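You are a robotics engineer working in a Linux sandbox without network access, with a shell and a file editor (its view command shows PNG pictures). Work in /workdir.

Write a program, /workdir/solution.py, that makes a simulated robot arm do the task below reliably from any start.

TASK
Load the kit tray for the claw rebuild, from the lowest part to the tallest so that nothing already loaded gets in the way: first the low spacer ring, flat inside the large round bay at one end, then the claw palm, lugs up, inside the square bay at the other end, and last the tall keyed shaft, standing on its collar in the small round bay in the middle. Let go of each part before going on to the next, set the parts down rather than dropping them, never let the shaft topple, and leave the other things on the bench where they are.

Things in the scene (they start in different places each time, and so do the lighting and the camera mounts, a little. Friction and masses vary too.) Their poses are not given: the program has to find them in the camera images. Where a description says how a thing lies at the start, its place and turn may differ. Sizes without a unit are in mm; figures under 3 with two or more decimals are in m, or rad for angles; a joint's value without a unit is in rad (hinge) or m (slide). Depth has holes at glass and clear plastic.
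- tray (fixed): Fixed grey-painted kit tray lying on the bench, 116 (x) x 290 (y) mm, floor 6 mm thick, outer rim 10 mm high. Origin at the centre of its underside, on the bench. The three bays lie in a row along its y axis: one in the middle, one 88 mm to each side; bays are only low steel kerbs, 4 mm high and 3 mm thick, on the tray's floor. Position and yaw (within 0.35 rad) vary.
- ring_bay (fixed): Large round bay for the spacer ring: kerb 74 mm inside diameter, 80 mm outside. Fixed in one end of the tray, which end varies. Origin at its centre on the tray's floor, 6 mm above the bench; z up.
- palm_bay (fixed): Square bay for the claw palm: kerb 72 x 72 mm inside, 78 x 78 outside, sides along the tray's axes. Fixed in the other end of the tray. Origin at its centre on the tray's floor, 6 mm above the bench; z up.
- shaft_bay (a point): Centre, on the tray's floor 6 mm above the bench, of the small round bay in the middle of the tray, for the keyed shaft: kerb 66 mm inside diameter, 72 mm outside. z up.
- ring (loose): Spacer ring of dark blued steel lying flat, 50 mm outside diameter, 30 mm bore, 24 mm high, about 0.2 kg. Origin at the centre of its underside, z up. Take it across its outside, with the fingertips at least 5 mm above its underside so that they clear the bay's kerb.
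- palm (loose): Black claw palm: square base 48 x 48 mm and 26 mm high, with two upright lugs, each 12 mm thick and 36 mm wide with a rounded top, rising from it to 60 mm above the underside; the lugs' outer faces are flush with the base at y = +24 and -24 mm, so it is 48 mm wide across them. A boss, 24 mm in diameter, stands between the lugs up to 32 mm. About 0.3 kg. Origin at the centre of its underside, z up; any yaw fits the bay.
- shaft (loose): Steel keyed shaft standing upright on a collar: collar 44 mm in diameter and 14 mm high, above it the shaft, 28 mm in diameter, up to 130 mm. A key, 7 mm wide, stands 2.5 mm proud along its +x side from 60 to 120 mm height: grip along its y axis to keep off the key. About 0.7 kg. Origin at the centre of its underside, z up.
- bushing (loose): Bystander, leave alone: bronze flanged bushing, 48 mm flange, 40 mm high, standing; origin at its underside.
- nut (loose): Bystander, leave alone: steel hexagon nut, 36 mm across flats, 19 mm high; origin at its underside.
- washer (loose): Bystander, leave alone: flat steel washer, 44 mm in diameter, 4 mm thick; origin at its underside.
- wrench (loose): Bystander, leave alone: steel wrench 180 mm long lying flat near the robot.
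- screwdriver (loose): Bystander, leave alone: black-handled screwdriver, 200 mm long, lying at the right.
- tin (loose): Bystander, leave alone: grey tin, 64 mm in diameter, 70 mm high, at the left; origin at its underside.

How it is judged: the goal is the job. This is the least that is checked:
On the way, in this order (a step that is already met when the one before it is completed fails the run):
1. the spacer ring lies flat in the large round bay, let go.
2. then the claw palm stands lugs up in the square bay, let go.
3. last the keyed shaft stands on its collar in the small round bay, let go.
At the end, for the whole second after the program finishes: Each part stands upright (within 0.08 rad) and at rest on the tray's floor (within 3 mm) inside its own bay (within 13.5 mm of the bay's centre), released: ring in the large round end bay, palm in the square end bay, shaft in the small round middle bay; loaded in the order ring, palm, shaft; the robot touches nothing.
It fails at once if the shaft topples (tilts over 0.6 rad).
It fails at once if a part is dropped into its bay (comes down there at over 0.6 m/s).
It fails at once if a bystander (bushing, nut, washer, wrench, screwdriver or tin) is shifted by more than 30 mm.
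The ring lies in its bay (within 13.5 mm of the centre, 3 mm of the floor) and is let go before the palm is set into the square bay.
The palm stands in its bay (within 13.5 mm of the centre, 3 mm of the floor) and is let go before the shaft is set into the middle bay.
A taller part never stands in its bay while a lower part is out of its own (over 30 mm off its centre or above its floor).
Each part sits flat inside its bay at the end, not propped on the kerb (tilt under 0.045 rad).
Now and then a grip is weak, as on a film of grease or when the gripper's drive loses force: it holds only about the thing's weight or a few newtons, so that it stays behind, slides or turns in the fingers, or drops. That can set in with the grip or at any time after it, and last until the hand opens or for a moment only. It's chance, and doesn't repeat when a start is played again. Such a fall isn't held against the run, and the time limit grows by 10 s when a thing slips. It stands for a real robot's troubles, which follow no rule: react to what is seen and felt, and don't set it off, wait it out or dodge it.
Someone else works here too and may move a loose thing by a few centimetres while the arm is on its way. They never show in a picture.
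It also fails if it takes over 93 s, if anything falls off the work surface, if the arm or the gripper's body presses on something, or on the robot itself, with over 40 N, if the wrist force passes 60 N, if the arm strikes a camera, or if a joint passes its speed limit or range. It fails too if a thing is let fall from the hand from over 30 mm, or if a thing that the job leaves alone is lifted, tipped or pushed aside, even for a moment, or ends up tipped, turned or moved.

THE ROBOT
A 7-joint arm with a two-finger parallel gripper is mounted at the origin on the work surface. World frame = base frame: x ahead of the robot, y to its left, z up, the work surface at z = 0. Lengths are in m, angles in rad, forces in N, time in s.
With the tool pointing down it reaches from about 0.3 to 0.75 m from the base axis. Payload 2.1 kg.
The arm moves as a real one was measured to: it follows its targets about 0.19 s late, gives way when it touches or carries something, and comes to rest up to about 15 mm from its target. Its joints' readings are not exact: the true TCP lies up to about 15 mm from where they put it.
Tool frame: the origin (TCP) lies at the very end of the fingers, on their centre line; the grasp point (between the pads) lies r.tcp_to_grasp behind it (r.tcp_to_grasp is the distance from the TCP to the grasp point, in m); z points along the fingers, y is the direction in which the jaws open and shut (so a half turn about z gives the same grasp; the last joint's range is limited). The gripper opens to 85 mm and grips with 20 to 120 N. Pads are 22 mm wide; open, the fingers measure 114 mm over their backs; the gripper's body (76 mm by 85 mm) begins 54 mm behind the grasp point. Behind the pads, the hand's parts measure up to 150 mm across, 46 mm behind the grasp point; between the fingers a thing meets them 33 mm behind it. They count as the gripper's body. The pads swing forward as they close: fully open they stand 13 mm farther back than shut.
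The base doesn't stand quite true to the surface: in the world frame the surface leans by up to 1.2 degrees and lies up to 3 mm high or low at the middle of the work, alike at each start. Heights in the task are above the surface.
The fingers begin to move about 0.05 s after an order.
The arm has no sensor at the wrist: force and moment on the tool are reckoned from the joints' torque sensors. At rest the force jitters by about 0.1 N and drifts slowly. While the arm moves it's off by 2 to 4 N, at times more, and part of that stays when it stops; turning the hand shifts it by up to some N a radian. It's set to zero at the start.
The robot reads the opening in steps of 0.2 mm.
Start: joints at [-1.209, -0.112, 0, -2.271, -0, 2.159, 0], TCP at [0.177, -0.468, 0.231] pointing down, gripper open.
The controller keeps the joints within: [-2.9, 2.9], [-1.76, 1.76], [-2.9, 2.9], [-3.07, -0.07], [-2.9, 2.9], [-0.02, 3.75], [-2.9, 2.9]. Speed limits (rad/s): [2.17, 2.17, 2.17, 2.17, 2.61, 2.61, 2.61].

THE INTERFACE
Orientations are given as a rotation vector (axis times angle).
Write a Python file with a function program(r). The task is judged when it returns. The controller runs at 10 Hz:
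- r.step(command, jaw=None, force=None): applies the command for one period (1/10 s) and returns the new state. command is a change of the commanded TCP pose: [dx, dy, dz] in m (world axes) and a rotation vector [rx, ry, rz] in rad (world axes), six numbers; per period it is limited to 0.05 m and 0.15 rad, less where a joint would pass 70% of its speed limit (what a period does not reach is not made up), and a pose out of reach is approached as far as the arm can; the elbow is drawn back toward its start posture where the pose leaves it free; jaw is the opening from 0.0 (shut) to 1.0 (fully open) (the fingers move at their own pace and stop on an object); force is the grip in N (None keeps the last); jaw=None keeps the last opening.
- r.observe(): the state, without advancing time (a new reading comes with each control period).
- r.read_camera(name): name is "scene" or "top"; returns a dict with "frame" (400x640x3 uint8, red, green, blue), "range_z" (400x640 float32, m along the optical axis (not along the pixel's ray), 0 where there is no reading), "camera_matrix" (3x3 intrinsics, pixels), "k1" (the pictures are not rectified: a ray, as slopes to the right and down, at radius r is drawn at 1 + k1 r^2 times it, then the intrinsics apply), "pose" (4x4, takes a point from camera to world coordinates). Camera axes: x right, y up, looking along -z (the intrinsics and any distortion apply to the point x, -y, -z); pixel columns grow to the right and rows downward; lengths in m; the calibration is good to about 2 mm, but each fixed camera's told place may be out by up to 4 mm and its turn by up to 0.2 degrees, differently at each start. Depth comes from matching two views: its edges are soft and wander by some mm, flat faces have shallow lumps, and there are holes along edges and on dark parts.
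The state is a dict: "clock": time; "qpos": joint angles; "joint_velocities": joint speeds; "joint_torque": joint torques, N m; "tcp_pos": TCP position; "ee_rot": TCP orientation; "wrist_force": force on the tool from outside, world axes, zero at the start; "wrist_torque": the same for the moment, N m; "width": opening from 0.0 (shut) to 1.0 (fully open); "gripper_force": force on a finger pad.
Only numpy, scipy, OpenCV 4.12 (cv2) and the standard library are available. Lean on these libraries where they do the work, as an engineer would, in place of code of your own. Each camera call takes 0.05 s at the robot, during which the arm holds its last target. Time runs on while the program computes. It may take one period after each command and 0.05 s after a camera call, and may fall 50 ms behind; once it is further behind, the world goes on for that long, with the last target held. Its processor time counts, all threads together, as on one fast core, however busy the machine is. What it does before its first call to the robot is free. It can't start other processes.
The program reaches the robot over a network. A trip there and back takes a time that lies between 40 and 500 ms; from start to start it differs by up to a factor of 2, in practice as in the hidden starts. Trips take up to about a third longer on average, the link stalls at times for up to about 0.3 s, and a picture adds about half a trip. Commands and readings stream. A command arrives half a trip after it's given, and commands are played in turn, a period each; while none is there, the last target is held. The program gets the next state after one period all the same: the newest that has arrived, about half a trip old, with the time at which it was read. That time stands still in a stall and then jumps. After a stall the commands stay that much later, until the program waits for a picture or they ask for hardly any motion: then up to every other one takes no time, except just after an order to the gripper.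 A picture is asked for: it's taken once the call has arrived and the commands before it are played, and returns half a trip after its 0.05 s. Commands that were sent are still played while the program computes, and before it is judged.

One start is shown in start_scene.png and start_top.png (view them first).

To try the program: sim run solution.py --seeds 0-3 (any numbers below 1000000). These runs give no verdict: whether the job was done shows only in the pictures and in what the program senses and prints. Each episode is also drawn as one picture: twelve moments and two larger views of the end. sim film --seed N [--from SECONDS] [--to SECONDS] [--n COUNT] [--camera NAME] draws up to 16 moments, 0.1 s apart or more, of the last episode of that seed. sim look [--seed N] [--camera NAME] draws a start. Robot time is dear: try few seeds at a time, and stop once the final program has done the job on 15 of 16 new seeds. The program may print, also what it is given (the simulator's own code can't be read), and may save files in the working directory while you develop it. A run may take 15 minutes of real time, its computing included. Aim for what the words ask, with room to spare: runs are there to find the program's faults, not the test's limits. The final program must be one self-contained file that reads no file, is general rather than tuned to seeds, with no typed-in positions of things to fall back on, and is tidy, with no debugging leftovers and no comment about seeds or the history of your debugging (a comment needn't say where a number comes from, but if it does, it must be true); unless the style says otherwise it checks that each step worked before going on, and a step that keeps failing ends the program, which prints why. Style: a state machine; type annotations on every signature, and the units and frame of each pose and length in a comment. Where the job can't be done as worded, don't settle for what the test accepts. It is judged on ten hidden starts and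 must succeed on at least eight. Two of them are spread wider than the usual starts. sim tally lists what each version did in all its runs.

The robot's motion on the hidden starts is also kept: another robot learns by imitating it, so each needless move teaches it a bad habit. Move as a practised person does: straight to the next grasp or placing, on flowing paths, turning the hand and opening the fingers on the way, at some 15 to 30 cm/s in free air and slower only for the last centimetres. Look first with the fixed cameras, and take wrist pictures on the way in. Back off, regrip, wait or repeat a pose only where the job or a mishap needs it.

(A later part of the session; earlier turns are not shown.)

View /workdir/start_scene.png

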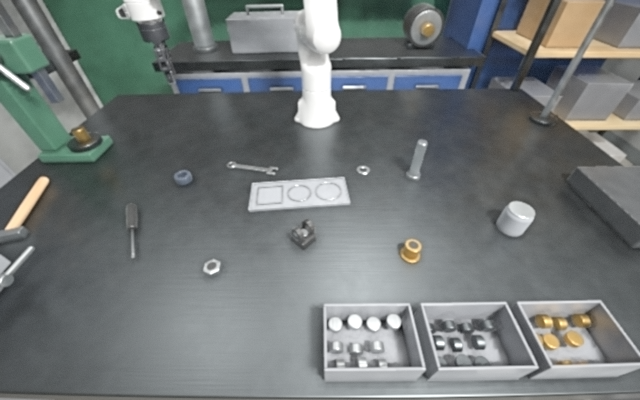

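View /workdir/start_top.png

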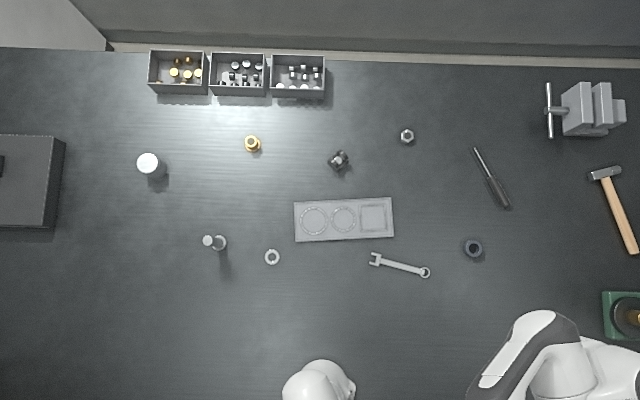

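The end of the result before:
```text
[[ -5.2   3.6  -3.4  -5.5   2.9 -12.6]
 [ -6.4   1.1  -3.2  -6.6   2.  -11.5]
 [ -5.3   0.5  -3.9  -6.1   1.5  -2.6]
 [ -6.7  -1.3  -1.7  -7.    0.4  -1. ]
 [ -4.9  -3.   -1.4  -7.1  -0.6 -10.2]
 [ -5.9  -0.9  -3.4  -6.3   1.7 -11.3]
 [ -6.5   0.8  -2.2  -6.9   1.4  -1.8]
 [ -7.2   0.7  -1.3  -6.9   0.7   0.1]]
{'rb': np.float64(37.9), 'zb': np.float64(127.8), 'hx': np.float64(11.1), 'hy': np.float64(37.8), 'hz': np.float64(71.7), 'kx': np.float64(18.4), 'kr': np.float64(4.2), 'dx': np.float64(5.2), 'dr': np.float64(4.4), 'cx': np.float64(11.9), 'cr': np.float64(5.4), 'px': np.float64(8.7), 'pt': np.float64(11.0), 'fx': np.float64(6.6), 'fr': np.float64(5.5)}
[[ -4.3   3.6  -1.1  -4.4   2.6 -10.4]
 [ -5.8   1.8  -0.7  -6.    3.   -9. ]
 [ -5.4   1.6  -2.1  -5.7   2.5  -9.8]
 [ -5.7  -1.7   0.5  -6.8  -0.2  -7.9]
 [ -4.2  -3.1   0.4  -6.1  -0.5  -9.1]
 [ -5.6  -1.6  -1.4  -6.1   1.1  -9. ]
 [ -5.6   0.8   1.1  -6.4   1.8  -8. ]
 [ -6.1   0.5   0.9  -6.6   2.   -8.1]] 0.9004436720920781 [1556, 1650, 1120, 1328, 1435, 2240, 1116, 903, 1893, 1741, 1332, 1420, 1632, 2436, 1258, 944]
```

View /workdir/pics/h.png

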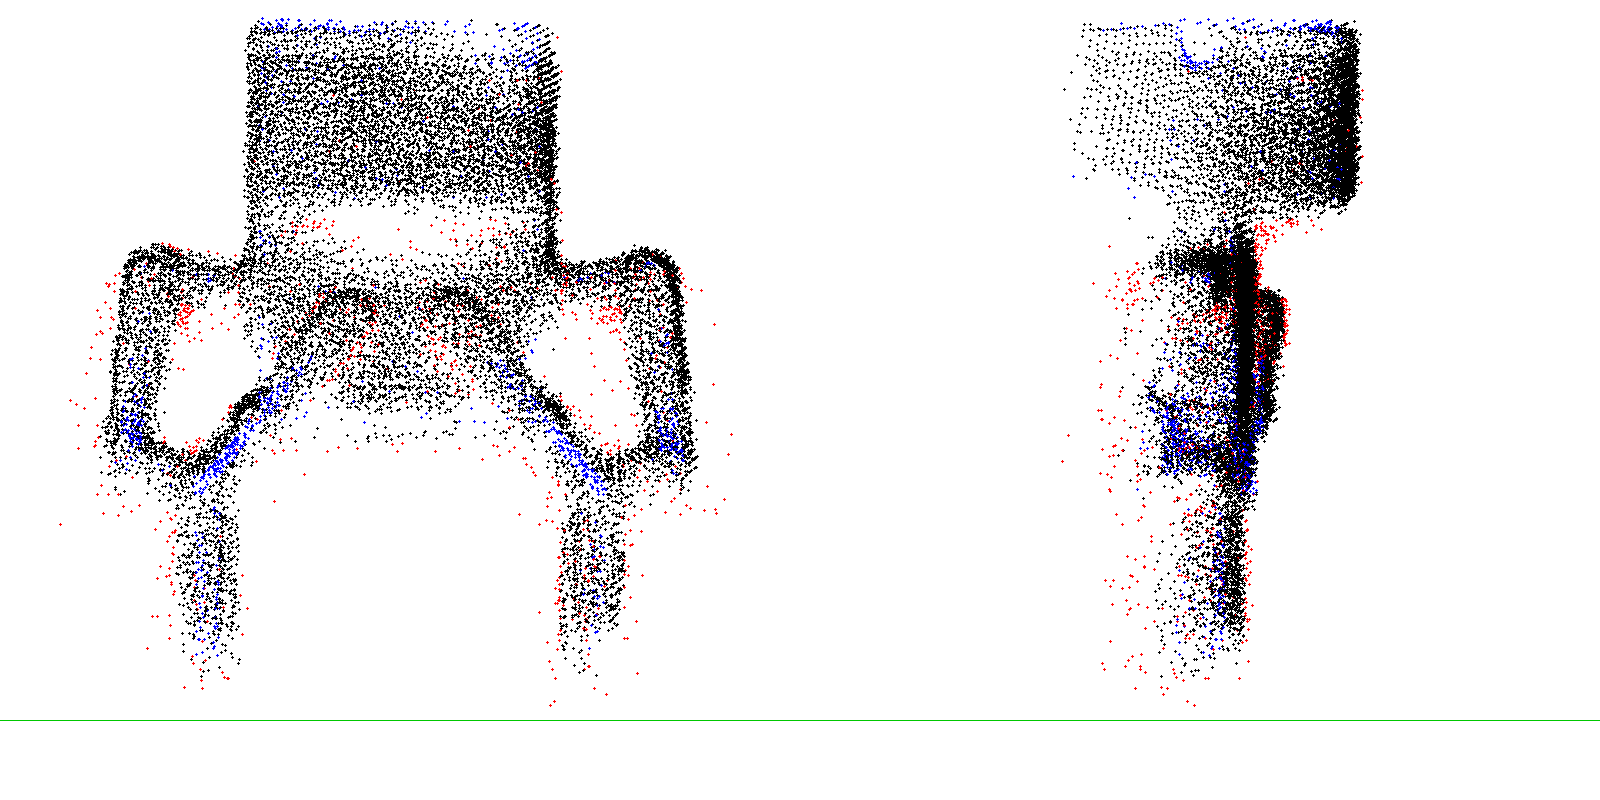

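```bash
cd /workdir; cat > solution.py <<'E'
"""Load the kit tray: spacer ring, then claw palm, then keyed shaft.

Units are m, rad, N and s throughout.

Frames:
  world  the robot's base frame, in which it reports its state and takes commands.
  bench  the world frame as the scene camera sees it, levelled so that the bench is z = 0.
  tool   origin at the TCP, z along the fingers, y along the jaws' travel.
  part   origin at the centre of a part's underside, z up.
  tray   origin at the centre of the tray's underside, y along its row of bays.
A "stance" is [x, y, z, yaw] of the TCP in the bench frame, with the tool pointing down.

The joint readings misplace the hand by more than the bays allow, so before each grasp and each
placing the hand and the part are both measured in one picture from the scene camera.
"""
from __future__ import annotations

from collections import deque
from dataclasses import dataclass
from enum import Enum, auto
from itertools import product
from typing import Any, Callable, NamedTuple

import cv2
import numpy as np
from scipy.ndimage import gaussian_filter1d, map_coordinates
from scipy.optimize import least_squares
from scipy.spatial.transform import Rotation
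from scipy.special import expit

Array = np.ndarray
Shape = Callable[[Array], Array]  # points (N, 3) in a body's frame -> signed distances, m

PERIOD = 0.1  # s, one control step
LAG_STEPS = 3  # steps from a command to the reading that shows it
MAX_OPENING = 0.085  # m
FINGER_GAP = 0.017  # m, between each open pad and the part
HOVER_GAP = 0.025  # m, TCP above a part's top before the descent
CARRY_HEIGHT = 0.030  # m, a carried part's underside above the bench
SIDE_MARGIN = 0.045  # m, room kept beside obstacles in passing
TOP_MARGIN = 0.018  # m, room kept above obstacles in passing
FREE_SPEED = 0.26  # m/s, with the hand empty
TURN_SPEED = 0.9  # rad/s
CREEP_SPEED = 0.02  # m/s, feeling for the floor
TOUCH_FORCE = 4.0  # N, rise in upward force that means a part has landed
BUMP_FORCE = 12.0  # N, change in force that means the hand has run into something
MAX_MISHAPS = 5  # per part

WORK_LOW = np.array([0.20, -0.65, -0.05])  # m, corners of the searched volume, bench frame
WORK_HIGH = np.array([0.80, 0.65, 0.35])
TALLEST = 0.155  # m, bench frame; whatever is higher belongs to the robot
TRAY_HALF = np.array([0.058, 0.145])  # m, tray frame
TRAY_FLOOR = 0.006  # m above the bench
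TRAY_RIM = 0.010  # m above the bench
BAY_PITCH = 0.088  # m along the tray's y axis
SEAT_TOLERANCE = 0.008  # m from the bay's centre; the kerbs leave at least 0.011
UP = np.array([0.0, 0.0, 1.0])


class GiveUp(Exception):
    """The job cannot be finished; the message says why."""


# ---------------------------------------------------------------- geometry

class Pose(NamedTuple):
    """A body's frame within a parent frame."""

    pos: Array  # m, parent frame
    rot: Rotation  # body to parent

    def to_local(self, points: Array) -> Array:
        return (points - self.pos) @ self.rot.as_matrix()

    def to_parent(self, points: Array) -> Array:
        return points @ self.rot.as_matrix().T + self.pos

    def compose(self, child: Pose) -> Pose:
        return Pose(self.to_parent(child.pos), self.rot * child.rot)

    def inverse(self) -> Pose:
        return Pose(self.to_local(np.zeros(3)), self.rot.inv())

    @property
    def yaw(self) -> float:
        """Heading of the body's x axis in the parent frame, rad."""
        matrix = self.rot.as_matrix()
        return float(np.arctan2(matrix[1, 0], matrix[0, 0]))

    @property
    def tilt(self) -> float:
        """Angle between the body's z axis and the parent's, rad."""
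        return float(np.arccos(np.clip(self.rot.as_matrix()[2, 2], -1.0, 1.0)))


def turn(yaw: float) -> Rotation:
    return Rotation.from_rotvec(yaw * UP)


def pointing_down(yaw: float) -> Rotation:
    return turn(yaw) * Rotation.from_rotvec([np.pi, 0.0, 0.0])


def wrap(angle: Array | float, period: float = 2 * np.pi) -> Array | float:
    return (angle + period / 2) % period - period / 2


def intersect(a: Array, b: Array) -> Array:
    """Signed distance to the overlap of two solids whose surfaces meet at right angles."""
    return np.hypot(np.maximum(a, 0), np.maximum(b, 0)) + np.minimum(np.maximum(a, b), 0)


def slab(value: Array, low: float, high: float) -> Array:
    return np.maximum(low - value, value - high)


def segment_distance(u: Array, v: Array, start: Array, end: Array) -> Array:
    """Distance in a plane from the points (u, v) to a segment."""
    u, v, span = u - start[0], v - start[1], end - start
    along = np.clip((u * span[0] + v * span[1]) / (span @ span), 0.0, 1.0)
    return np.hypot(u - along * span[0], v - along * span[1])


def ring_shape(points: Array) -> Array:
    x, y, z = points.T
    return intersect(slab(np.hypot(x, y), 0.015, 0.025), slab(z, 0.0, 0.024))


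def palm_shape(points: Array) -> Array:
    x, y, z = np.abs(points[:, 0]), np.abs(points[:, 1]), points[:, 2]
    base = intersect(intersect(x - 0.024, y - 0.024), slab(z, 0.0, 0.026))
    lug_outline = np.hypot(x, z - np.clip(z, 0.018, 0.042)) - 0.018
    lugs = intersect(lug_outline, slab(y, 0.012, 0.024))
    boss = intersect(np.hypot(x, y) - 0.012, slab(z, 0.0, 0.032))
    return np.min([base, lugs, boss], axis=0)


def shaft_shape(points: Array) -> Array:
    radius, z = np.hypot(points[:, 0], points[:, 1]), points[:, 2]
    return np.minimum(intersect(radius - 0.022, slab(z, 0.0, 0.014)),
                      intersect(radius - 0.014, slab(z, 0.0, 0.130)))


def hand_shape(opening: float) -> Shape:
    """The gripper in the tool frame at a jaw opening (m); sizes as they show in the depth."""
    # The joints of one finger's linkage, as (|y|, distance behind the TCP), m.
    inner_root, outer_root = np.array([0.0132, 0.1017]), np.array([0.0306, 0.1077])
    link = 0.0575
    swing = np.arcsin((opening / 2 - 0.0055) / link)
    inner_end = inner_root + link * np.array([np.sin(swing), -np.cos(swing)])
    outer_end = inner_end + [0.018, 0.0065]
    knuckle = outer_root + 0.0317 * np.array([np.cos(0.58 - swing), np.sin(swing - 0.58)])
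    tip = inner_end[1] - 0.0445
    links = [(inner_root, inner_end, 0.0184, 0.0042),  # ends, half width in x, radius
             (outer_root, knuckle, 0.0052, 0.0044),
             (knuckle, outer_end, 0.0119, 0.0054),
             (inner_end, outer_end, 0.0066, 0.0055)]

    def shape(points: Array) -> Array:
        x, y, back = np.abs(points[:, 0]), np.abs(points[:, 1]), -points[:, 2]
        body = intersect(np.hypot(x, y) - 0.0379, slab(back, 0.1278, 0.20))
        housing = intersect(x - 0.0111, intersect(y - 0.0378, slab(back, 0.0717, 0.13)))
        pads = intersect(x - 0.0087, intersect(slab(y - opening / 2, 0.0, 0.011),
                                               slab(back - tip, 0.0, 0.044)))
        bars = [intersect(x - half, segment_distance(y, back, a, b) - radius)
                for a, b, half, radius in links]
        return np.min([body, housing, pads, *bars], axis=0)

    return shape


@dataclass(frozen=True)
class Part:
    name: str
    shape: Shape
    height: float  # m
    radius: float  # m, farthest reach from its axis
    top_size: float  # m, across its upper portion as seen from above
    grip_width: float  # m
    grip_height: float  # m, TCP above its underside
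    grip_force: float  # N
    carry_speed: float  # m/s

    @property
    def opening(self) -> float:
        """Jaw opening for going down over the part, m."""
        return min(self.grip_width + 2 * FINGER_GAP, MAX_OPENING)


RING = Part("ring", ring_shape, 0.024, 0.025, 0.050, 0.050, 0.008, 60.0, 0.24)
PALM = Part("palm", palm_shape, 0.060, 0.034, 0.048, 0.048, 0.019, 70.0, 0.24)
SHAFT = Part("shaft", shaft_shape, 0.130, 0.022, 0.028, 0.028, 0.089, 100.0, 0.18)
LOAD_ORDER = (RING, PALM, SHAFT)


@dataclass(frozen=True)
class Tray:
    pose: Pose  # bench frame, turned so that the ring's bay is at +y

    def bay(self, part: Part) -> Array:
        """Centre of the part's bay on the tray's floor, m, bench frame."""
        along = {RING: BAY_PITCH, PALM: -BAY_PITCH, SHAFT: 0.0}[part]
        return self.pose.to_parent(np.array([0.0, along, TRAY_FLOOR]))

    def support(self, point: Array) -> float:
        """Height (m) of the surface under a point of the bench frame."""
        return TRAY_FLOOR if np.all(np.abs(self.pose.to_local(point)[:2]) < TRAY_HALF) else 0.0

    def rim(self) -> Array:
        """Points along the top of the rim, m, bench frame."""
        outline = square_outline(80) * TRAY_HALF
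        return self.pose.to_parent(np.c_[outline, np.full(len(outline), TRAY_RIM)])


def circle_outline(count: int) -> Array:
    angles = np.linspace(0.0, 2 * np.pi, count, endpoint=False)
    return np.c_[np.cos(angles), np.sin(angles)]


def square_outline(count: int) -> Array:
    circle = circle_outline(count)
    return circle / np.abs(circle).max(axis=1, keepdims=True)


# ---------------------------------------------------------------- perception

class View:
    """One picture, with its depth as points in the bench frame."""

    def __init__(self, camera: Camera, picture: dict[str, Any]) -> None:
        self.camera = camera
        self.grey = cv2.cvtColor(picture["frame"], cv2.COLOR_RGB2GRAY).astype(np.float32)
        depth = picture["range_z"]
        kernel = np.ones((3, 3), np.uint8)
        spread = cv2.dilate(depth, kernel) - cv2.erode(np.where(depth > 0, depth, np.inf), kernel)
        solid = (depth > 0) & (spread < 0.025)  # readings on an edge hang in mid-air
        points = camera.pose.to_parent(camera.rays[solid] * depth[solid, None])
        self.points = points[within(points, WORK_LOW, WORK_HIGH)]  # m, bench frame

    def brightness(self, points: Array) -> Array:
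        """Grey level at which points (..., 3) of the bench frame are drawn."""
        columns, rows = self.camera.project(points)
        return map_coordinates(self.grey, [rows, columns], order=1, mode="nearest")


class Camera:
    """A fixed camera, levelled on the bench in its first picture."""

    def __init__(self, picture: dict[str, Any]) -> None:
        self.matrix, self.k1 = picture["camera_matrix"], picture["k1"]
        rows, columns = np.indices(picture["range_z"].shape, dtype=np.float32)
        pixels = np.dstack([columns, rows]).reshape(-1, 1, 2)
        slopes = cv2.undistortPoints(pixels, self.matrix, np.array([self.k1, 0.0, 0.0, 0.0]))
        slopes = slopes.reshape(*rows.shape, 2)
        self.rays = np.dstack([slopes[..., 0], -slopes[..., 1], -np.ones_like(rows)])
        told = Pose(picture["pose"][:3, 3], Rotation.from_matrix(picture["pose"][:3, :3]))
        sparse = (self.rays * picture["range_z"][..., None])[::3, ::3].reshape(-1, 3)
        self.level = level_on_bench(told.to_parent(sparse))  # the world frame in the bench frame
        self.pose = self.level.compose(told)  # bench frame

    def project(self, points: Array) -> tuple[Array, Array]:
        """Pixel columns and rows of points (..., 3) of the bench frame."""
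        local = self.pose.to_local(points)
        right, down = -local[..., 0] / local[..., 2], local[..., 1] / local[..., 2]
        stretch = 1 + self.k1 * (right ** 2 + down ** 2)
        return (self.matrix[0, 0] * right * stretch + self.matrix[0, 2],
                self.matrix[1, 1] * down * stretch + self.matrix[1, 2])


def within(points: Array, low: Array, high: Array) -> Array:
    x, y, z = points.T
    return (x > low[0]) & (x < high[0]) & (y > low[1]) & (y < high[1]) & (z > low[2]) & (z < high[2])


def level_on_bench(points: Array) -> Pose:
    """The transform that takes the bench, seen among world-frame points, to z = 0."""
    points = points[within(points, WORK_LOW, np.r_[WORK_HIGH[:2], 0.05])]
    centre = points[:, :2].mean(axis=0)
    design = np.c_[points[:, :2] - centre, np.ones(len(points))]
    flat = np.ones(len(points), bool)
    for tolerance in (0.010, 0.005, 0.003, 0.003):
        plane = np.linalg.lstsq(design[flat], points[flat, 2], rcond=None)[0]
        flat = np.abs(design @ plane - points[:, 2]) < tolerance
    rot = Rotation.from_rotvec([-plane[1], plane[0], 0.0])
    return Pose(np.r_[centre, 0.0] - rot.apply(np.r_[centre, plane[2]]), rot)


def thin(points: Array, count: int) -> Array:
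    """At most `count` of the points, evenly picked."""
    return points[np.linspace(0, len(points) - 1, min(count, len(points))).astype(int)]


def clusters(points: Array, cell: float = 0.005) -> list[Array]:
    """Split bench-frame points into groups that hang together when seen from above."""
    cells = tuple(((points[:, :2] - WORK_LOW[:2]) / cell).astype(int).T)
    grid = np.zeros(((WORK_HIGH - WORK_LOW)[:2] / cell).astype(int) + 2, np.uint8)
    grid[cells] = 1
    labels = cv2.connectedComponents(cv2.dilate(grid, np.ones((2, 2), np.uint8)))[1][cells]
    return [points[labels == label] for label in np.flatnonzero(np.bincount(labels) >= 25)]


def standing_things(points: Array) -> list[Array]:
    """The groups of bench-frame points that rise above the tray's rim."""
    return clusters(points[(points[:, 2] > TRAY_RIM + 0.004) & (points[:, 2] < TALLEST)])


def misfit(shape: Shape, pose: Pose, points: Array) -> float:
    """From 0, all points on the shape's surface, to 1, none near it."""
    distances = shape(pose.to_local(points))
    return float(np.mean(distances ** 2 / (distances ** 2 + 0.003 ** 2)))


def fit_shape(shape: Shape, guesses: list[Pose], points: Array, free: list[int]) -> Pose:
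    """Fit a shape to bench-frame points, starting from the best of the guesses.

    `free` picks what may change, out of shifts along x, y, z (0-2) and turns about them (3-5).
    """
    sample = thin(points, 120)
    guess = min(guesses, key=lambda pose: misfit(shape, pose, sample))
    points = thin(points, 500)

    def moved(values: Array) -> Pose:
        change = np.zeros(6)
        change[free] = values
        return Pose(guess.pos + 0.01 * change[:3], Rotation.from_rotvec(0.1 * change[3:]) * guess.rot)

    def residuals(values: Array) -> Array:
        """Distances, and a weak pull toward the guess that settles what the points leave open."""
        return np.r_[shape(moved(values).to_local(points)) / 0.002, values]

    return moved(least_squares(residuals, np.zeros(len(free)), loss="cauchy", ftol=1e-3,
                               max_nfev=12).x)


def find_part(part: Part, things: list[Array], tray: Tray) -> Pose | None:
    """The pose (bench frame) of the thing that best matches the part standing upright, if any."""
    best, best_cost = None, 0.6
    for points in things:
        floor = tray.support(points.mean(axis=0))
        height = np.percentile(points[:, 2], 95) - floor
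        upper = points[points[:, 2] - floor > 0.6 * height, :2].astype(np.float32)
        centre, radius = cv2.minEnclosingCircle(upper)
        if abs(height - part.height) > 0.009 or not 0.7 < 2 * radius / part.top_size < 1.5:
            continue
        yaws = np.arange(0.0, np.pi, np.pi / 12) if part is PALM else [0.0]
        guesses = [Pose(np.r_[centre, floor], turn(yaw)) for yaw in yaws]
        pose = fit_shape(part.shape, guesses, points, [0, 1, 5] if part is PALM else [0, 1])
        cost = misfit(part.shape, pose, points)
        if cost < best_cost:
            best, best_cost = pose, cost
    return best


def track_part(part: Part, expected: Pose, points: Array) -> Pose | None:
    """The part's full pose (bench frame) if it is near the expected one, or has slid below it."""
    local = expected.to_local(points)
    near = (np.hypot(local[:, 0], local[:, 1]) < part.radius + 0.015) & (local[:, 2] < part.height + 0.01)
    points = points[near & (points[:, 2] > TRAY_RIM + 0.002)]
    if len(points) < 30:
        return None
    drops = np.arange(0.0, max(expected.pos[2], 0.0) + 0.004, 0.004)
    guesses = [Pose(expected.pos - drop * UP, expected.rot) for drop in drops]
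    pose = fit_shape(part.shape, guesses, points, list(range(6 if part is PALM else 5)))
    return pose if misfit(part.shape, pose, points) < 0.55 else None


def find_hand(expected: Pose, opening: float, points: Array, spread: float) -> Array | None:
    """The TCP's position (m, bench frame), given that it is within `spread` (m) of expected."""
    local = expected.to_local(points)
    half = np.array([0.045, 0.08]) + spread
    points = points[within(local, np.r_[-half, -0.165], np.r_[half, -0.05])]
    if len(points) < 200:
        return None
    shape = hand_shape(opening)
    guesses = [Pose(expected.pos + rise * UP, expected.rot) for rise in (0.0, -spread, spread)]
    pose = fit_shape(shape, guesses, points, [0, 1, 2])
    if spread > 0.01:  # the linkage has look-alike heights: try those next to the first answer
        guesses = [Pose(pose.pos + rise * UP, pose.rot) for rise in np.arange(-0.018, 0.02, 0.003)]
        pose = fit_shape(shape, guesses, points, [0, 1, 2])
    return pose.pos if misfit(shape, pose, points) < 0.4 else None


def find_tray(view: View) -> Pose:
    """The tray's pose in the bench frame, up to a half turn, from its step in the depth."""
    low = view.points[view.points[:, 2] < TRAY_RIM + 0.004]
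    raised = max(clusters(low[low[:, 2] > TRAY_FLOOR - 0.001], 0.003), key=len, default=None)
    if raised is None or len(raised) < 500:
        raise GiveUp("the tray is not in sight")
    centre = raised[:, :2].mean(axis=0)
    across = np.linalg.eigh(np.cov(raised[:, :2].T))[1][:, 0]
    start = np.r_[centre, np.arctan2(across[1], across[0])]

    def placed(values: Array) -> Pose:
        return Pose(np.r_[values[:2], 0.0], turn(values[2]))

    def outside(values: Array, points: Array) -> Array:
        return np.max(np.abs(placed(values).to_local(points)[:, :2]) - TRAY_HALF, axis=1)

    border = low[np.abs(outside(start, low)) < 0.02]

    def residuals(values: Array) -> Array:
        step = (TRAY_FLOOR + 0.001) * expit(-outside(values, border) / 0.002)
        return (step - border[:, 2]) / 0.003

    return placed(least_squares(residuals, start, loss="soft_l1", ftol=1e-4, x_scale=[1, 1, 8]).x)


def roundness(view: View, tray: Pose, along: float) -> float:
    """How much more the kerb at `along` (m, tray y) looks like the large circle than the square."""

    def contrast(outline: Array, size: float) -> float:
        sizes = size + np.linspace(-0.0045, 0.0045, 7)
        flat = sizes[:, None, None] * outline + [0.0, along]
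        points = np.dstack([flat, np.full(flat.shape[:2], TRAY_FLOOR + 0.002)])
        return float(view.brightness(tray.to_parent(points)).std(axis=0).mean())

    differ = np.abs(circle_outline(96)).min(axis=1) > 0.5  # toward the square's corners
    circle = contrast(circle_outline(96)[differ], 0.0385)
    square = contrast(square_outline(96)[differ], 0.0375)
    return (circle - square) / (circle + square)


def find_key(sightings: list[tuple[View, Pose]]) -> float:
    """Heading (rad, bench frame) of the shaft's key, from views and the shaft's pose in each.

    The key shows as a dark stripe. Where no view shows one, it is on the side that none faces.
    """
    normals = np.c_[circle_outline(72), np.zeros(72)]
    score = np.zeros(len(normals))
    for view, pose in sightings:
        toward = (view.camera.pose.pos - pose.pos) * [1.0, 1.0, 0.0]
        distance = np.linalg.norm(toward)
        beside = 0.005 * np.cross(UP, toward / distance)

        def darkness(low: float, high: float) -> Array:
            line = pose.pos + 0.015 * normals + np.linspace(low, high, 12)[:, None, None] * UP
            flanks = np.minimum(view.brightness(line + beside), view.brightness(line - beside))
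            return np.maximum(np.median(1 - view.brightness(line) / (flanks + 1), axis=0), 0.0)

        stripe = darkness(0.066, 0.108) - darkness(0.028, 0.050)
        facing = expit((normals @ toward / distance + 0.2) / 0.1)
        plain = 0.03 + 0.03 * (normals @ toward / distance)  # what a key would show at the least
        score += facing * (stripe - plain) * min(distance / 0.3, 1.0)
    best = normals[np.argmax(gaussian_filter1d(score, 2.0, mode="wrap"))]
    return float(np.arctan2(best[1], best[0]))


# ---------------------------------------------------------------- planning

def envelope(opening: float, load: Part | None = None) -> Array:
    """Boxes around the hand and its load: half size along tool x and y, underside above the TCP, m."""
    boxes = [(0.014, opening / 2 + 0.015, 0.0), (0.020, 0.075, 0.045), (0.040, 0.043, 0.070),
             (0.100, 0.100, 0.170)]
    if load is not None:
        boxes.append((load.grip_width / 2 + 0.008, load.grip_width / 2 + 0.008, -load.grip_height))
    return np.array(boxes)


def clearance(stances: Array, boxes: Array, obstacles: Array) -> Array:
    """Room between each stance and each obstacle column (x, y, top; bench frame), in margins."""
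    dx, dy, dz = (obstacles[None, :, axis] - stances[:, None, axis] for axis in range(3))
    cos, sin = np.cos(stances[:, 3:]), np.sin(stances[:, 3:])
    x, y = np.abs(cos * dx + sin * dy), np.abs(cos * dy - sin * dx)
    return np.min([np.maximum(np.maximum(x - half_x, y - half_y) / SIDE_MARGIN, (under - dz) / TOP_MARGIN)
                   for half_x, half_y, under in boxes], axis=0)


def travel_time(distance: float, speed: float) -> float:
    """Duration (s) of an eased move over a distance at no more than the given speed."""
    cruise = abs(distance) / speed
    return max(cruise + min(0.7, np.sqrt(0.7 * cruise)), 0.3)


def ease(times: Array, duration: float) -> Array:
    """Progress from 0 to 1 over a duration (s), with a smooth ramp in speed at each end."""
    ramp = min(0.7, duration / 2)

    def ramped(t: Array) -> Array:
        early = np.clip(t, 0.0, ramp)
        return (early - ramp / np.pi * np.sin(np.pi * early / ramp)) / 2 + np.maximum(t - ramp, 0.0)

    return (ramped(times) - ramped(times - duration + ramp)) / (duration - ramp)


def ticks(duration: float) -> Array:
    return np.arange(1, int(np.ceil(duration / PERIOD - 1e-6)) + 1) * PERIOD


def straight(start: Array, goal: Array, speed: float) -> Array:
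    """Stances, one per step, along a line; any sideways correction is made in its first part."""
    duration = max(travel_time(np.linalg.norm((goal - start)[:3]), speed),
                   travel_time(goal[3] - start[3], TURN_SPEED))
    times = ticks(duration)
    early, whole = ease(times, 0.7 * duration), ease(times, duration)
    return start + (goal - start) * np.c_[early, early, whole, early]


def sweep(start: Array, goal: Array, free_z: float, height: float, bulge: float, speed: float) -> Array:
    """Stances, one per step, of a move whose rise, crossing and descent flow into each other.

    It leaves its place once above `free_z`, crosses at `height` (m, bench frame) and bows out
    to the left by `bulge` (m).
    """
    chord = (goal - start)[:2]
    length = np.linalg.norm(chord)
    left = np.array([-chord[1], chord[0]]) / max(length, 1e-6)
    grid = np.linspace(0.0, 1.0, 41)[:, None]
    curve = start[:2] + grid * chord + 4 * grid * (1 - grid) * bulge * left
    arc = np.r_[0.0, np.cumsum(np.linalg.norm(np.diff(curve, axis=0), axis=1))]

    rise, sink = height - start[2], height - goal[2]
    rise_time, sink_time = travel_time(rise, 0.7 * speed), travel_time(sink, 0.6 * speed)
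    cross_time = max(travel_time(arc[-1], speed), travel_time(goal[3] - start[3], TURN_SPEED))
    rising = np.linspace(0.0, rise_time, 20)
    delay = np.interp(free_z, start[2] + rise * ease(rising, rise_time), rising) if free_z > start[2] else 0.0
    duration = max(delay + cross_time, rise_time + sink_time * (sink > 0.005))

    times = ticks(duration)
    crossed = ease(times - delay, cross_time)
    x, y = (np.interp(crossed * arc[-1], arc, curve[:, axis]) for axis in range(2))
    z = start[2] + rise * ease(times, rise_time) - sink * ease(times - duration + sink_time, sink_time)
    return np.c_[x, y, z, start[3] + (goal[3] - start[3]) * crossed]


def plan_route(start: Array, goal: Array, free_z: float, boxes: Array, obstacles: Array,
               speed: float, height_cost: float) -> Array:
    """The shortest sweep between two stances that clears the obstacles, or else the roomiest.

    `height_cost` is the detour (m) that is worth making to stay one metre lower.
    """
    length = np.linalg.norm((goal - start)[:2])
    lowest = max(start[2], goal[2], free_z + 0.01)
    passing = clearance(np.linspace(start, goal, 12) * [1, 1, 0, 1], boxes, obstacles).min(axis=0)
    obstacles = obstacles[passing < 5.0]
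    at_ends = clearance(np.array([start, goal]), boxes, obstacles).min(axis=0)
    wanted = np.minimum(1.0, 0.8 * at_ends - 0.05)
    inner_reach = min(0.33, np.hypot(*start[:2]), np.hypot(*goal[:2])) - 0.01  # m from the base axis
    outer_reach = max(0.73, np.hypot(*start[:2]), np.hypot(*goal[:2])) + 0.01

    bulges = [b for b in (0.0, 0.03, -0.03, 0.06, -0.06, 0.09, -0.09, 0.12, -0.12, 0.15, -0.15)
              if abs(b) <= 0.5 * length]
    options = sorted(product((0.0, 0.02, 0.045, 0.07, 0.10, 0.13, 0.16), bulges),
                     key=lambda o: height_cost * o[0] + 8 / 3 * o[1] ** 2 / max(length, 0.01))
    best, best_slack = None, -np.inf
    for extra, bulge in options:
        path = sweep(start, goal, free_z, lowest + extra, bulge, speed)
        reach = np.hypot(path[:, 0], path[:, 1])
        slack = np.min(clearance(path, boxes, obstacles) - wanted, initial=1.0)
        slack = min(slack, (reach.min() - inner_reach) / 0.05, (outer_reach - reach.max()) / 0.05)
        if slack >= 0.0:
            return path
        if slack > best_slack:
            best, best_slack = path, slack
    return best


def choose_yaw(yaws: Array, costs: Array, spot: Array, boxes: Array, obstacles: Array) -> float:
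    """The cheapest hand yaw (rad) that has room at a TCP position and is in the wrist's range."""
    stances = np.c_[np.tile(spot, (len(yaws), 1)), yaws]
    room = clearance(stances, boxes, obstacles).min(axis=1)
    wrist = np.abs(yaws - np.arctan2(spot[1], spot[0]))
    return float(yaws[np.argmin(costs + 8.0 * np.maximum(0.6 - room, 0.0) + 100.0 * (wrist > 2.5))])


# ---------------------------------------------------------------- the arm

class Arm:
    """Drives the robot through stances, trimming away its friction and sag."""

    def __init__(self, robot: Any, level: Pose) -> None:
        self.robot = robot
        self.level = level  # the world frame in the bench frame
        self.state = robot.observe()
        self.sent = self.reading()  # the commanded TCP pose, bench frame
        self.offset = np.zeros(3)  # m, bench frame: where the TCP is seen, less its reading
        self.trim = np.zeros(6)  # m and rad, bench axes: added to the commands
        self.aims = deque([np.r_[self.sent.pos, self.sent.yaw]] * 6, maxlen=6)  # as readings

    def reading(self) -> Pose:
        """The TCP pose by the joint readings, bench frame."""
        return self.level.compose(Pose(self.state["tcp_pos"], Rotation.from_rotvec(self.state["ee_rot"])))

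    @property
    def pose(self) -> Pose:
        """The best estimate of the TCP pose, bench frame."""
        reading = self.reading()
        return Pose(reading.pos + self.offset, reading.rot)

    @property
    def stance(self) -> Array:
        """The stance last asked for."""
        return self.aims[-1] + np.r_[self.offset, 0.0]

    @property
    def opening(self) -> float:
        """Between the pads, m."""
        return float(self.state["width"]) * MAX_OPENING

    @property
    def force(self) -> Array:
        """On the tool from outside, N, world axes."""
        return np.asarray(self.state["wrist_force"])

    def step(self, stance: Array, opening: float | None = None, grip: float | None = None,
             steer: bool = False) -> None:
        """One period toward a stance; `steer` trims the tracking error, for use in free air."""
        if steer:
            self.update_trim()
        aim = stance - np.r_[self.offset, 0.0]
        self.aims.append(aim)
        target = Pose(aim[:3] + self.trim[:3], Rotation.from_rotvec(self.trim[3:]) * pointing_down(aim[3]))
        change = np.array([target.pos - self.sent.pos, (target.rot * self.sent.rot.inv()).as_rotvec()])
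        jaw = None if opening is None else opening / MAX_OPENING
        self.state = self.robot.step(self.level.rot.inv().apply(change).ravel(), jaw=jaw, force=grip)
        self.sent = target

    def update_trim(self) -> None:
        """Integrate the error along the axes that are nearly at rest; in fast moves let it fade."""
        due, reading = self.aims[-LAG_STEPS], self.reading()
        error = np.r_[due[:3] - reading.pos, (pointing_down(due[3]) * reading.rot.inv()).as_rotvec()]
        moved = np.abs(np.diff(self.aims, axis=0)).max(axis=0)
        calm = 1 / (1 + (np.hypot(*moved[:2]) / 0.004) ** 2 + (moved[3] / 0.03) ** 2)
        gains = np.full(6, 0.2 * calm)
        gains[2] /= 1 + (moved[2] / 0.003) ** 2
        self.trim += gains * error
        if calm < 0.1:
            self.trim[[0, 1, 3, 4, 5]] *= 0.8
        limit = np.repeat([0.02, 0.04], 3)
        self.trim = np.clip(self.trim, -limit, limit)

    def follow(self, path: Array, opening: float | None = None,
               trouble: Callable[[], bool] | None = None) -> bool:
        """Run through the stances; if `trouble` shows, halt and return False."""
        for stance in path:
            self.step(stance, opening, steer=True)
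            if trouble is not None and trouble():
                self.halt()
                return False
        return True

    def halt(self) -> None:
        """Draw the lagging arm's target back to about where it is, and let it come to rest."""
        start = self.stance
        goal = np.r_[(2 * self.pose.pos + start[:3]) / 3, start[3]]
        for share in (0.6, 1.0, 1.0, 1.0):
            self.step(start + share * (goal - start))

    def settle(self, tolerance: float, most_steps: int, trouble: Callable[[], bool] | None = None) -> bool:
        """Hold the stance until the TCP is within the tolerance (m) of it; False on trouble."""
        for _ in range(most_steps):
            if np.linalg.norm(self.pose.pos - self.stance[:3]) < tolerance:
                break
            if not self.follow(self.stance[None], trouble=trouble):
                return False
        return True

    def close(self, grip: float) -> None:
        """Shut the fingers with the given force (N) and wait for them to stop."""
        start = self.opening
        for count in range(20):
            before = self.opening
            self.step(self.stance, 0.0, grip)
            squeezing = self.state["gripper_force"] > 0.6 * grip
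            if abs(self.opening - before) < 0.0005 and self.opening < start - 0.003 and (squeezing or count > 9):
                return

    def open(self, opening: float) -> bool:
        """Open the fingers to the given width (m); True if they got there."""
        for _ in range(15):
            self.step(self.stance, opening)
            if self.opening > opening - 0.008:
                return True
        return False

    def touch_down(self, centre: Array, gap: float) -> bool:
        """Go to a TCP position (x, y; m, bench frame) and down by about `gap` (m) until the load lands."""
        landing = self.pose.pos[2] - gap
        start = self.stance
        above = np.r_[centre, min(landing + 0.004, start[2]), start[3]]
        creep = above - np.outer(ticks(0.013 / CREEP_SPEED) * CREEP_SPEED, [0, 0, 1, 0])
        recent = deque([self.force[2]] * 6, maxlen=6)
        for stance in np.vstack([straight(start, above, 0.06), creep, [creep[-1]] * LAG_STEPS]):
            self.step(stance, steer=self.pose.pos[2] > landing + 0.005)
            if self.force[2] > np.median(recent) + TOUCH_FORCE:
                self.step(np.r_[stance[:2], (stance[2] + self.pose.pos[2]) / 2, stance[3]])
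                return True
            recent.append(self.force[2])
        return False


# ---------------------------------------------------------------- the job

class State(Enum):
    APPROACH = auto()
    ALIGN = auto()
    DESCEND = auto()
    GRIP = auto()
    LIFT = auto()
    CARRY = auto()
    PLACE = auto()
    RELEASE = auto()
    REGRIP = auto()
    SEARCH = auto()
    FINISH = auto()
    DONE = auto()


class Job:
    """The state machine. Each state's method does one step, checks it and names the next state."""

    def __init__(self, robot: Any) -> None:
        self.robot = robot
        pictures = {name: robot.read_camera(name) for name in ("scene", "top")}
        self.cameras = {name: Camera(picture) for name, picture in pictures.items()}
        self.arm = Arm(robot, self.cameras["scene"].level)
        self.poses: dict[Part, Pose] = {}  # bench frame, as last seen
        self.part = LOAD_ORDER[0]  # the one being worked on
        self.loaded: set[Part] = set()
        self.mishaps = dict.fromkeys(LOAD_ORDER, 0)
        self.in_hand: Pose | None = None  # the held part in the tool frame
        self.hand_seen = False
        self.survey(pictures)

    def run(self) -> None:
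        handlers = {State.APPROACH: self.approach, State.ALIGN: self.align, State.DESCEND: self.descend,
                    State.GRIP: self.grip, State.LIFT: self.lift, State.CARRY: self.carry,
                    State.PLACE: self.place, State.RELEASE: self.release, State.REGRIP: self.regrip,
                    State.SEARCH: self.search, State.FINISH: self.finish}
        state = State.APPROACH
        while state is not State.DONE:
            state = handlers[state]()

    def mishap(self, what: str, then: State) -> State:
        print(f"{self.arm.state['clock']:.1f} s, {self.part.name}: {what}")
        self.mishaps[self.part] += 1
        if self.mishaps[self.part] > MAX_MISHAPS:
            raise GiveUp(f"the {self.part.name} keeps going wrong, last: {what}")
        return then

    # Looking

    def survey(self, pictures: dict[str, dict[str, Any]]) -> None:
        """Find the tray, the parts and the bystanders, and register the top camera to the scene's."""
        scene, top = (View(self.cameras[name], pictures[name]) for name in ("scene", "top"))
        tray = find_tray(scene)
        shift = tray.pos - find_tray(top).pos
        if np.linalg.norm(shift) > 0.025:
            raise GiveUp("the cameras disagree on where the tray is")
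        top.camera.pose = Pose(top.camera.pose.pos + shift, top.camera.pose.rot)
        top = View(top.camera, pictures["top"])
        if sum(roundness(view, tray, BAY_PITCH) - roundness(view, tray, -BAY_PITCH) for view in (scene, top)) < 0:
            tray = Pose(tray.pos, turn(tray.yaw + np.pi))
        self.tray = Tray(tray)

        things = standing_things(np.vstack([scene.points, top.points]))
        for part in LOAD_ORDER:
            pose = find_part(part, things, self.tray)
            if pose is None:
                raise GiveUp(f"the {part.name} is not in sight")
            self.poses[part] = pose
        self.key_yaw = find_key([(view, self.shaft_in(view)) for view in (scene, top)])  # rad, bench frame

        others = np.vstack([self.tray.rim(), *(points for points in things if not self.is_part(points))])
        others = others[np.argsort(-others[:, 2])]
        highest = np.unique(np.round(others[:, :2] / 0.015), axis=0, return_index=True)[1]
        self.bystanders = others[highest]  # columns (x, y, top), m, bench frame

    def shaft_in(self, view: View) -> Pose:
        """The shaft's pose (bench frame) by one view alone."""
        return find_part(SHAFT, standing_things(view.points), self.tray) or self.poses[SHAFT]

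    def is_part(self, points: Array) -> bool:
        return any(misfit(part.shape, pose, points) < 0.6 for part, pose in self.poses.items())

    def look(self, camera: str = "scene") -> Array:
        """Take a picture and measure the hand in it; return the other raised points (bench frame)."""
        picture = self.robot.read_camera(camera)
        self.arm.state = self.robot.observe()
        points = View(self.cameras[camera], picture).points
        points = points[points[:, 2] > TRAY_RIM]
        if camera == "scene":
            seen = find_hand(self.arm.pose, self.arm.opening, points, 0.004 if self.hand_seen else 0.012)
            if seen is not None:
                self.arm.offset = seen - self.arm.reading().pos
                self.hand_seen = True
        points = points[points[:, 2] < TALLEST + CARRY_HEIGHT]
        return points[hand_shape(self.arm.opening)(self.arm.pose.to_local(points)) > 0.004]

    def locate(self, part: Part, points: Array, reach: float) -> bool:
        """Update a standing part's pose if it shows within `reach` (m) of where it was."""
        last = self.poses[part].pos
        things = [thing for thing in standing_things(points)
                  if np.linalg.norm((thing.mean(axis=0) - last)[:2]) < reach]
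        pose = find_part(part, things, self.tray)
        if pose is not None:
            self.poses[part] = pose
        return pose is not None

    def look_at_load(self) -> float | None:
        """Measure the held part; return how far (m) it has slid down, or None if it is gone."""
        points = self.look()
        expected = self.arm.pose.compose(self.in_hand)
        pose = track_part(self.part, expected, points)
        self.poses[self.part] = pose or expected
        if not self.holding():
            return None
        self.in_hand = self.arm.pose.inverse().compose(self.poses[self.part])
        return float(expected.pos[2] - self.poses[self.part].pos[2])

    def holding(self) -> bool:
        return abs(self.arm.opening - self.part.grip_width) < 0.005

    def seated(self, part: Part, points: Array) -> bool:
        """Whether the part shows upright on the floor of its bay."""
        pose = track_part(part, self.poses[part], points)
        if pose is None:
            return False
        self.poses[part] = pose
        error = pose.pos - self.tray.bay(part)
        return bool(np.hypot(*error[:2]) < SEAT_TOLERANCE and abs(error[2]) < 0.006 and pose.tilt < 0.2)

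    # Choosing

    def obstacles(self, ignore: Part | None) -> Array:
        """Columns (x, y, top), m, bench frame."""
        columns = [self.bystanders]
        for part, pose in self.poses.items():
            if part is not ignore:
                columns.append(pose.pos + np.c_[part.radius * circle_outline(8), np.full(8, part.height)])
        return np.vstack(columns)

    def grasp_spot(self) -> Array:
        """TCP position for gripping the part, m, bench frame."""
        return self.poses[self.part].pos + self.part.grip_height * UP

    def grasp_yaw(self) -> float:
        """Hand yaw (rad, bench frame): across the palm's lugs, off the shaft's key, with little turning."""
        spot, now = self.grasp_spot(), self.arm.stance[3]
        if self.part is RING:  # best with the fingers to either side in the scene camera's picture
            sight = self.cameras["scene"].pose.pos - spot
            best, leeway, weight = np.arctan2(sight[1], sight[0]), np.linspace(-1.5, 1.5, 21), 0.7
        elif self.part is PALM:
            best, leeway, weight = self.poses[PALM].yaw, np.zeros(1), 0.0
        else:
            best, leeway, weight = self.key_yaw, np.linspace(-0.2, 0.2, 5), 3.0
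        yaws = (wrap(best, np.pi) + np.pi * np.array([[-1], [0], [1]]) + leeway).ravel()
        costs = 0.6 * np.abs(yaws - now) + 0.3 * np.abs(yaws) + weight * np.tile(leeway ** 2, 3)
        return choose_yaw(yaws, costs, spot, envelope(self.part.opening), self.obstacles(self.part))

    def place_yaw(self, spot: Array) -> float:
        """Hand yaw (rad, bench frame) at the bay: the palm square to it, and little turning."""
        now = self.arm.stance[3]
        if self.part is PALM:
            askew = wrap(self.tray.pose.yaw - self.poses[PALM].yaw, np.pi / 2)
            turns = askew + np.pi / 2 * np.arange(-2, 3)
        else:
            turns = np.linspace(-1.5, 1.5, 21)
        costs = 0.6 * np.abs(turns) + 0.2 * np.abs(now + turns)
        obstacles = self.obstacles(self.part)
        obstacles = obstacles[obstacles[:, 2] > TRAY_RIM + 0.001]
        return choose_yaw(now + turns, costs, spot, envelope(self.part.opening), obstacles)

    def free_height(self) -> float:
        """TCP height (m, bench frame) above which the fingers are clear of any part next to them."""
        tops = [pose.pos[2] + part.height for part, pose in self.poses.items()
                if np.linalg.norm((pose.pos - self.arm.pose.pos)[:2]) < 0.06]
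        return max(tops, default=0.0)

    def bump_guard(self) -> Callable[[], bool]:
        """A check for a sudden change of force; the reading drifts too much for a fixed zero."""
        recent = deque([self.arm.force], maxlen=4)

        def bumped() -> bool:
            recent.append(self.arm.force)
            return bool(np.linalg.norm(recent[-1] - recent[0]) > BUMP_FORCE)

        return bumped

    # States

    def approach(self) -> State:
        """Travel to just above the part, turning and opening the hand on the way."""
        pose = self.poses[self.part]
        goal = np.r_[pose.pos + (self.part.height + HOVER_GAP) * UP, self.grasp_yaw()]
        path = plan_route(self.arm.stance, goal, self.free_height(), envelope(MAX_OPENING),
                          self.obstacles(None), FREE_SPEED, 1.0)
        clear = int(np.argmax(path[:, 2] >= self.free_height())) + LAG_STEPS
        bumped = self.bump_guard()
        if not (self.arm.follow(path[:clear], None, bumped)
                and self.arm.follow(np.vstack([path[clear:], goal]), self.part.opening, bumped)):
            return self.mishap("ran into something on the way to it", State.SEARCH)
        self.arm.settle(0.010, 2)
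        return State.ALIGN

    def align(self) -> State:
        """Measure hand and part together: the part may have been moved since it was last seen."""
        before = self.poses[self.part].pos
        if not self.locate(self.part, self.look(), 0.12):
            return self.mishap("it is not where it was", State.SEARCH)
        if not self.hand_seen:
            return self.mishap("the hand does not show in the picture", State.SEARCH)
        if np.linalg.norm(self.poses[self.part].pos - before) > 0.015:
            return self.mishap("it has been moved", State.APPROACH)
        return State.DESCEND

    def descend(self) -> State:
        """Bring the open fingers down around the part and see that it is between them."""
        yaw = self.grasp_yaw() if self.part is PALM else self.arm.stance[3]
        if abs(yaw - self.arm.stance[3]) > 0.3:
            return self.mishap("it has been turned", State.APPROACH)
        bumped = self.bump_guard()
        path = straight(self.arm.stance, np.r_[self.grasp_spot(), yaw], 0.09)
        if not (self.arm.follow(path, self.part.opening, bumped) and self.arm.settle(0.003, 5, bumped)):
            return self.mishap("the fingers met something on the way down", State.SEARCH)
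        points = self.look()
        seen = track_part(self.part, self.poses[self.part], points)
        if seen is None:
            return self.mishap("it is not between the fingers", State.SEARCH)
        error = (seen.pos + seen.rot.apply(self.part.height / 2 * UP) - self.arm.pose.pos)[:2]
        if np.linalg.norm(error) > 0.007:
            return self.mishap("it is off centre between the fingers", State.ALIGN)
        return State.GRIP

    def grip(self) -> State:
        """Close, and check the width and the force of the grip."""
        self.arm.close(self.part.grip_force)
        if not self.holding():
            self.arm.open(self.part.opening)
            return self.mishap(f"the fingers did not close on it", State.SEARCH)
        if self.part is SHAFT and self.arm.opening > SHAFT.grip_width + 0.0012:
            self.key_yaw = self.arm.stance[3] + np.pi / 2
            self.arm.open(self.part.opening)
            return self.mishap("a pad is on the key", State.APPROACH)
        if self.arm.state["gripper_force"] < 0.4 * self.part.grip_force:
            self.arm.open(self.part.opening)
            return self.mishap("the grip is weak", State.ALIGN)
        held = self.arm.pose.inverse().compose(self.poses[self.part])
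        self.in_hand = Pose(held.pos * [1.0, 0.0, 1.0], held.rot)  # closing centres it between the pads
        return State.LIFT

    def lift(self) -> State:
        """Raise the part to carrying height and see that it came along."""
        start = self.arm.stance
        rise = CARRY_HEIGHT - self.poses[self.part].pos[2]
        self.arm.follow(straight(start, start + [0.0, 0.0, rise, 0.0], 0.15))
        self.arm.follow(self.arm.stance[None])
        slid = self.look_at_load()
        if slid is None:
            return self.mishap("it stayed behind", State.SEARCH)
        if slid > 0.007:
            return self.mishap("it slides in the fingers", State.REGRIP)
        return State.CARRY

    def carry(self) -> State:
        """Take the part to just above its bay, keeping low and going around what is in the way."""
        bay = self.tray.bay(self.part)
        yaw = self.place_yaw(bay + self.part.grip_height * UP)
        hang = pointing_down(yaw).apply(self.in_hand.pos)  # m, bench axes, from the TCP to the underside
        goal = np.r_[np.r_[bay[:2], CARRY_HEIGHT] - hang, yaw]
        path = plan_route(self.arm.stance, goal, 0.0, envelope(self.part.grip_width, self.part),
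                          self.obstacles(self.part), self.part.carry_speed, 6.0 if self.part is SHAFT else 2.0)
        bumped = self.bump_guard()
        if not self.arm.follow(path, trouble=lambda: bumped() or not self.holding()):
            if self.look_at_load() is None:
                return self.mishap("it slipped out on the way", State.SEARCH)
            return self.mishap("it caught on something on the way", State.LIFT)
        self.arm.settle(0.004, 3)
        return State.PLACE

    def place(self) -> State:
        """Measure the part over its bay, centre it and lower it until it is felt to land."""
        if self.look_at_load() is None:
            return self.mishap("it slipped out over the tray", State.SEARCH)
        error = self.tray.bay(self.part) - self.poses[self.part].pos
        landed = self.arm.touch_down(self.arm.pose.pos[:2] + error[:2], -error[2])
        if landed:
            self.poses[self.part] = self.arm.pose.compose(self.in_hand)
        elif self.look_at_load() is None:
            return self.mishap("it slipped out over its bay", State.SEARCH)
        elif self.poses[self.part].pos[2] > TRAY_FLOOR + 0.004:
            return self.mishap("it has not reached the floor", State.PLACE)
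        return State.RELEASE

    def release(self) -> State:
        """Let go, and see that the part is seated before going on."""
        if not self.arm.open(self.part.opening):
            return self.mishap("the fingers do not open", State.RELEASE)
        points = self.look()
        if not self.seated(self.part, points):
            return self.mishap("it is not seated in its bay", State.SEARCH)
        return self.next_part(points)

    def next_part(self, points: Array) -> State:
        """Count the part as loaded and turn to the lowest one that is not."""
        self.loaded.add(self.part)
        waiting = [part for part in LOAD_ORDER if part not in self.loaded]
        for part in waiting:
            self.locate(part, points, 0.10)
        if not waiting:
            return State.FINISH
        self.part = waiting[0]
        return State.APPROACH

    def regrip(self) -> State:
        """Set a sliding part back down and let go, to take it afresh."""
        pos = self.poses[self.part].pos
        gap = pos[2] - self.tray.support(pos)
        if gap > 0.003:
            self.arm.touch_down(self.arm.stance[:2], gap)
        self.arm.open(self.part.opening)
        return State.ALIGN

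    def search(self) -> State:
        """With the hand empty and raised, find the part again wherever it has got to."""
        self.withdraw()
        for camera in ("scene", "top", "scene"):
            points = self.look(camera)
            if self.locate(self.part, points, 0.25) or self.locate(self.part, points, np.inf):
                return self.next_part(points) if self.seated(self.part, points) else State.APPROACH
            if camera == "top":  # the hand may be hiding it
                self.arm.follow(straight(self.arm.stance, self.arm.stance + [0.0, 0.0, 0.10, 0.0], FREE_SPEED))
        raise GiveUp(f"the {self.part.name} is not to be seen standing upright on the bench")

    def withdraw(self) -> None:
        """Open the hand and raise it clear of the part."""
        self.arm.open(self.part.opening)
        goal = self.arm.stance
        goal[2] = max(goal[2], TRAY_FLOOR + self.part.height + HOVER_GAP + 0.01)
        self.arm.follow(straight(self.arm.stance, goal, 0.18))
        self.arm.settle(0.005, 3)

    def finish(self) -> State:
        """Withdraw, and see that all three parts are still seated."""
        self.withdraw()
        points = self.look()
        for part in LOAD_ORDER:
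            if not self.seated(part, points):
                self.part = part
                self.loaded.discard(part)
                return self.mishap("it is no longer seated in its bay", State.SEARCH)
        return State.DONE


def program(r: Any) -> None:
    try:
        Job(r).run()
    except GiveUp as reason:
        print(f"Stopped: {reason}.")
    else:
        print("The ring, the palm and the shaft are seated in their bays.")
E
cat > dev/t1.py <<'E'
import sys,time,glob;sys.path.insert(0,'/workdir')
from lib import *
import solution as S
np.set_printoptions(suppress=True,linewidth=170,precision=1)
class Rb:
    def __init__(s,d): s.d=d
    def read_camera(s,n): return s.d[n+'0']
    def observe(s): return s.d['obs']
for f in sorted(glob.glob('/workdir/data/s*.pkl')):
    d=pickle.load(open(f,'rb'));t=time.process_time();j=S.Job(Rb(d));t=time.process_time()-t
    V={n:S.View(j.cameras[n],d[n+'1' if n+'1' in d else n+'0']) for n in('scene','top')}
    print(f[-7:],'t %.2f'%t,'tray',j.tray.pose.pos*1e3,round(j.tray.pose.yaw,3),'key',round(np.degrees(j.key_yaw)),'n',len(j.bystanders))
    for n,v in V.items():
        tr=S.find_tray(v);print('  ',n,(tr.pos-j.tray.pose.pos)[:2]*1e3,round(S.wrap(tr.yaw-j.tray.pose.yaw,np.pi),3),'round %.2f %.2f'%(S.roundness(v,j.tray.pose,.088),S.roundness(v,j.tray.pose,-.088)),end=' | ')
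        th=S.standing_things(v.points)
        for p in S.LOAD_ORDER:
            c=[]
            for x in th:
                q=S.find_part(p,[x],j.tray)
                if q: c.append((round(S.misfit(p.shape,q,x),2),q))
            c.sort(key=lambda a:a[0]);q=c[0][1] if c else None
            print(p.name,[a for a,_ in c],q and (q.pos-j.poses[p].pos)[:2]*1e3,q and p is S.PALM and round(S.wrap(q.yaw-j.poses[p].yaw,np.pi),2) or '',end=' ')
        print()
E
cd dev; python3 t1.py
```

```text
s00.pkl t 1.62 tray [496.2 -93.1   0. ] 0.056 key -175 n 127
   scene [0.1 0.1] 0.005 round -0.01 -0.03 | ring [0.09, 0.48] [ 0.2 -0.8]  palm [0.11] [-0.2 -1.4] 0.01 shaft [0.09] [-0.4 -1.1]  
   top [-0.7 -0. ] -0.002 round 0.26 0.03 | ring [0.21, 0.48] [-0.4  1.3]  palm [0.19] [0.3 3.3] -0.02 shaft [0.2] [-1.4  5.2]  
s01.pkl t 1.51 tray [ 429.6 -124.9    0. ] -0.339 key 25 n 139
   scene [-0.2 -0.5] -0.0 round 0.11 -0.16 | ring [0.09, 0.47] [ 0.1 -0.7]  palm [0.12] [-0.1 -0.3] 0.02 shaft [0.23] [0.1 0.5]  
   top [-1.4 -0.7] -0.011 round 0.12 -0.10 | ring [0.24, 0.46] [-0.3  0.6]  palm [0.18] [-0.2  0.6] 0.02 shaft [0.13] [-4.2  0.4]  
s02.pkl t 1.30 tray [478.9  97.3   0. ] -0.291 key 20 n 136
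   scene [0.1 0.4] 0.0 round -0.01 -0.06 | ring [0.09, 0.43, 0.47] [-0.3  0.7]  palm [0.09] [ 0.3 -0.3] 0.01 shaft [0.13] [-0.8  1. ]  
   top [-0.1 -0.8] 0.001 round 0.24 -0.17 | ring [0.23, 0.49] [-1.8 -0.1]  palm [0.22] [-3.5 -0.6] 0.05 shaft [0.23] [-2.  -2.2]  
s03.pkl t 1.26 tray [461.3 -77.7   0. ] 0.317 key -65 n 137
   scene [ 0.3 -0.8] -0.001 round 0.24 -0.17 | ring [0.14, 0.47] [0.5 0.2]  palm [0.09] [ 0.1 -0.9] 0.03 shaft [0.08] [-0.2 -0. ]  
   top [ 0.1 -0.4] -0.002 round 0.22 -0.03 | ring [0.25, 0.48] [-3.7 -1.2]  palm [0.2] [-1.4  1.3] 0.04 shaft [0.22] [-2.   4.7]  
Traceback (most recent call last):
  File "/workdir/dev/t1.py", line 10, in <module>
    d=pickle.load(open(f,'rb'));t=time.process_time();j=S.Job(Rb(d));t=time.process_time()-t
                                                        ~~~~~^^^^^^^
  File "/workdir/solution.py", line 722, in __init__
    self.survey(pictures)
    ~~~~~~~~~~~^^^^^^^^^^
  File "/workdir/solution.py", line 759, in survey
    raise GiveUp(f"the {part.name} is not in sight")
solution.GiveUp: the shaft is not in sight
```

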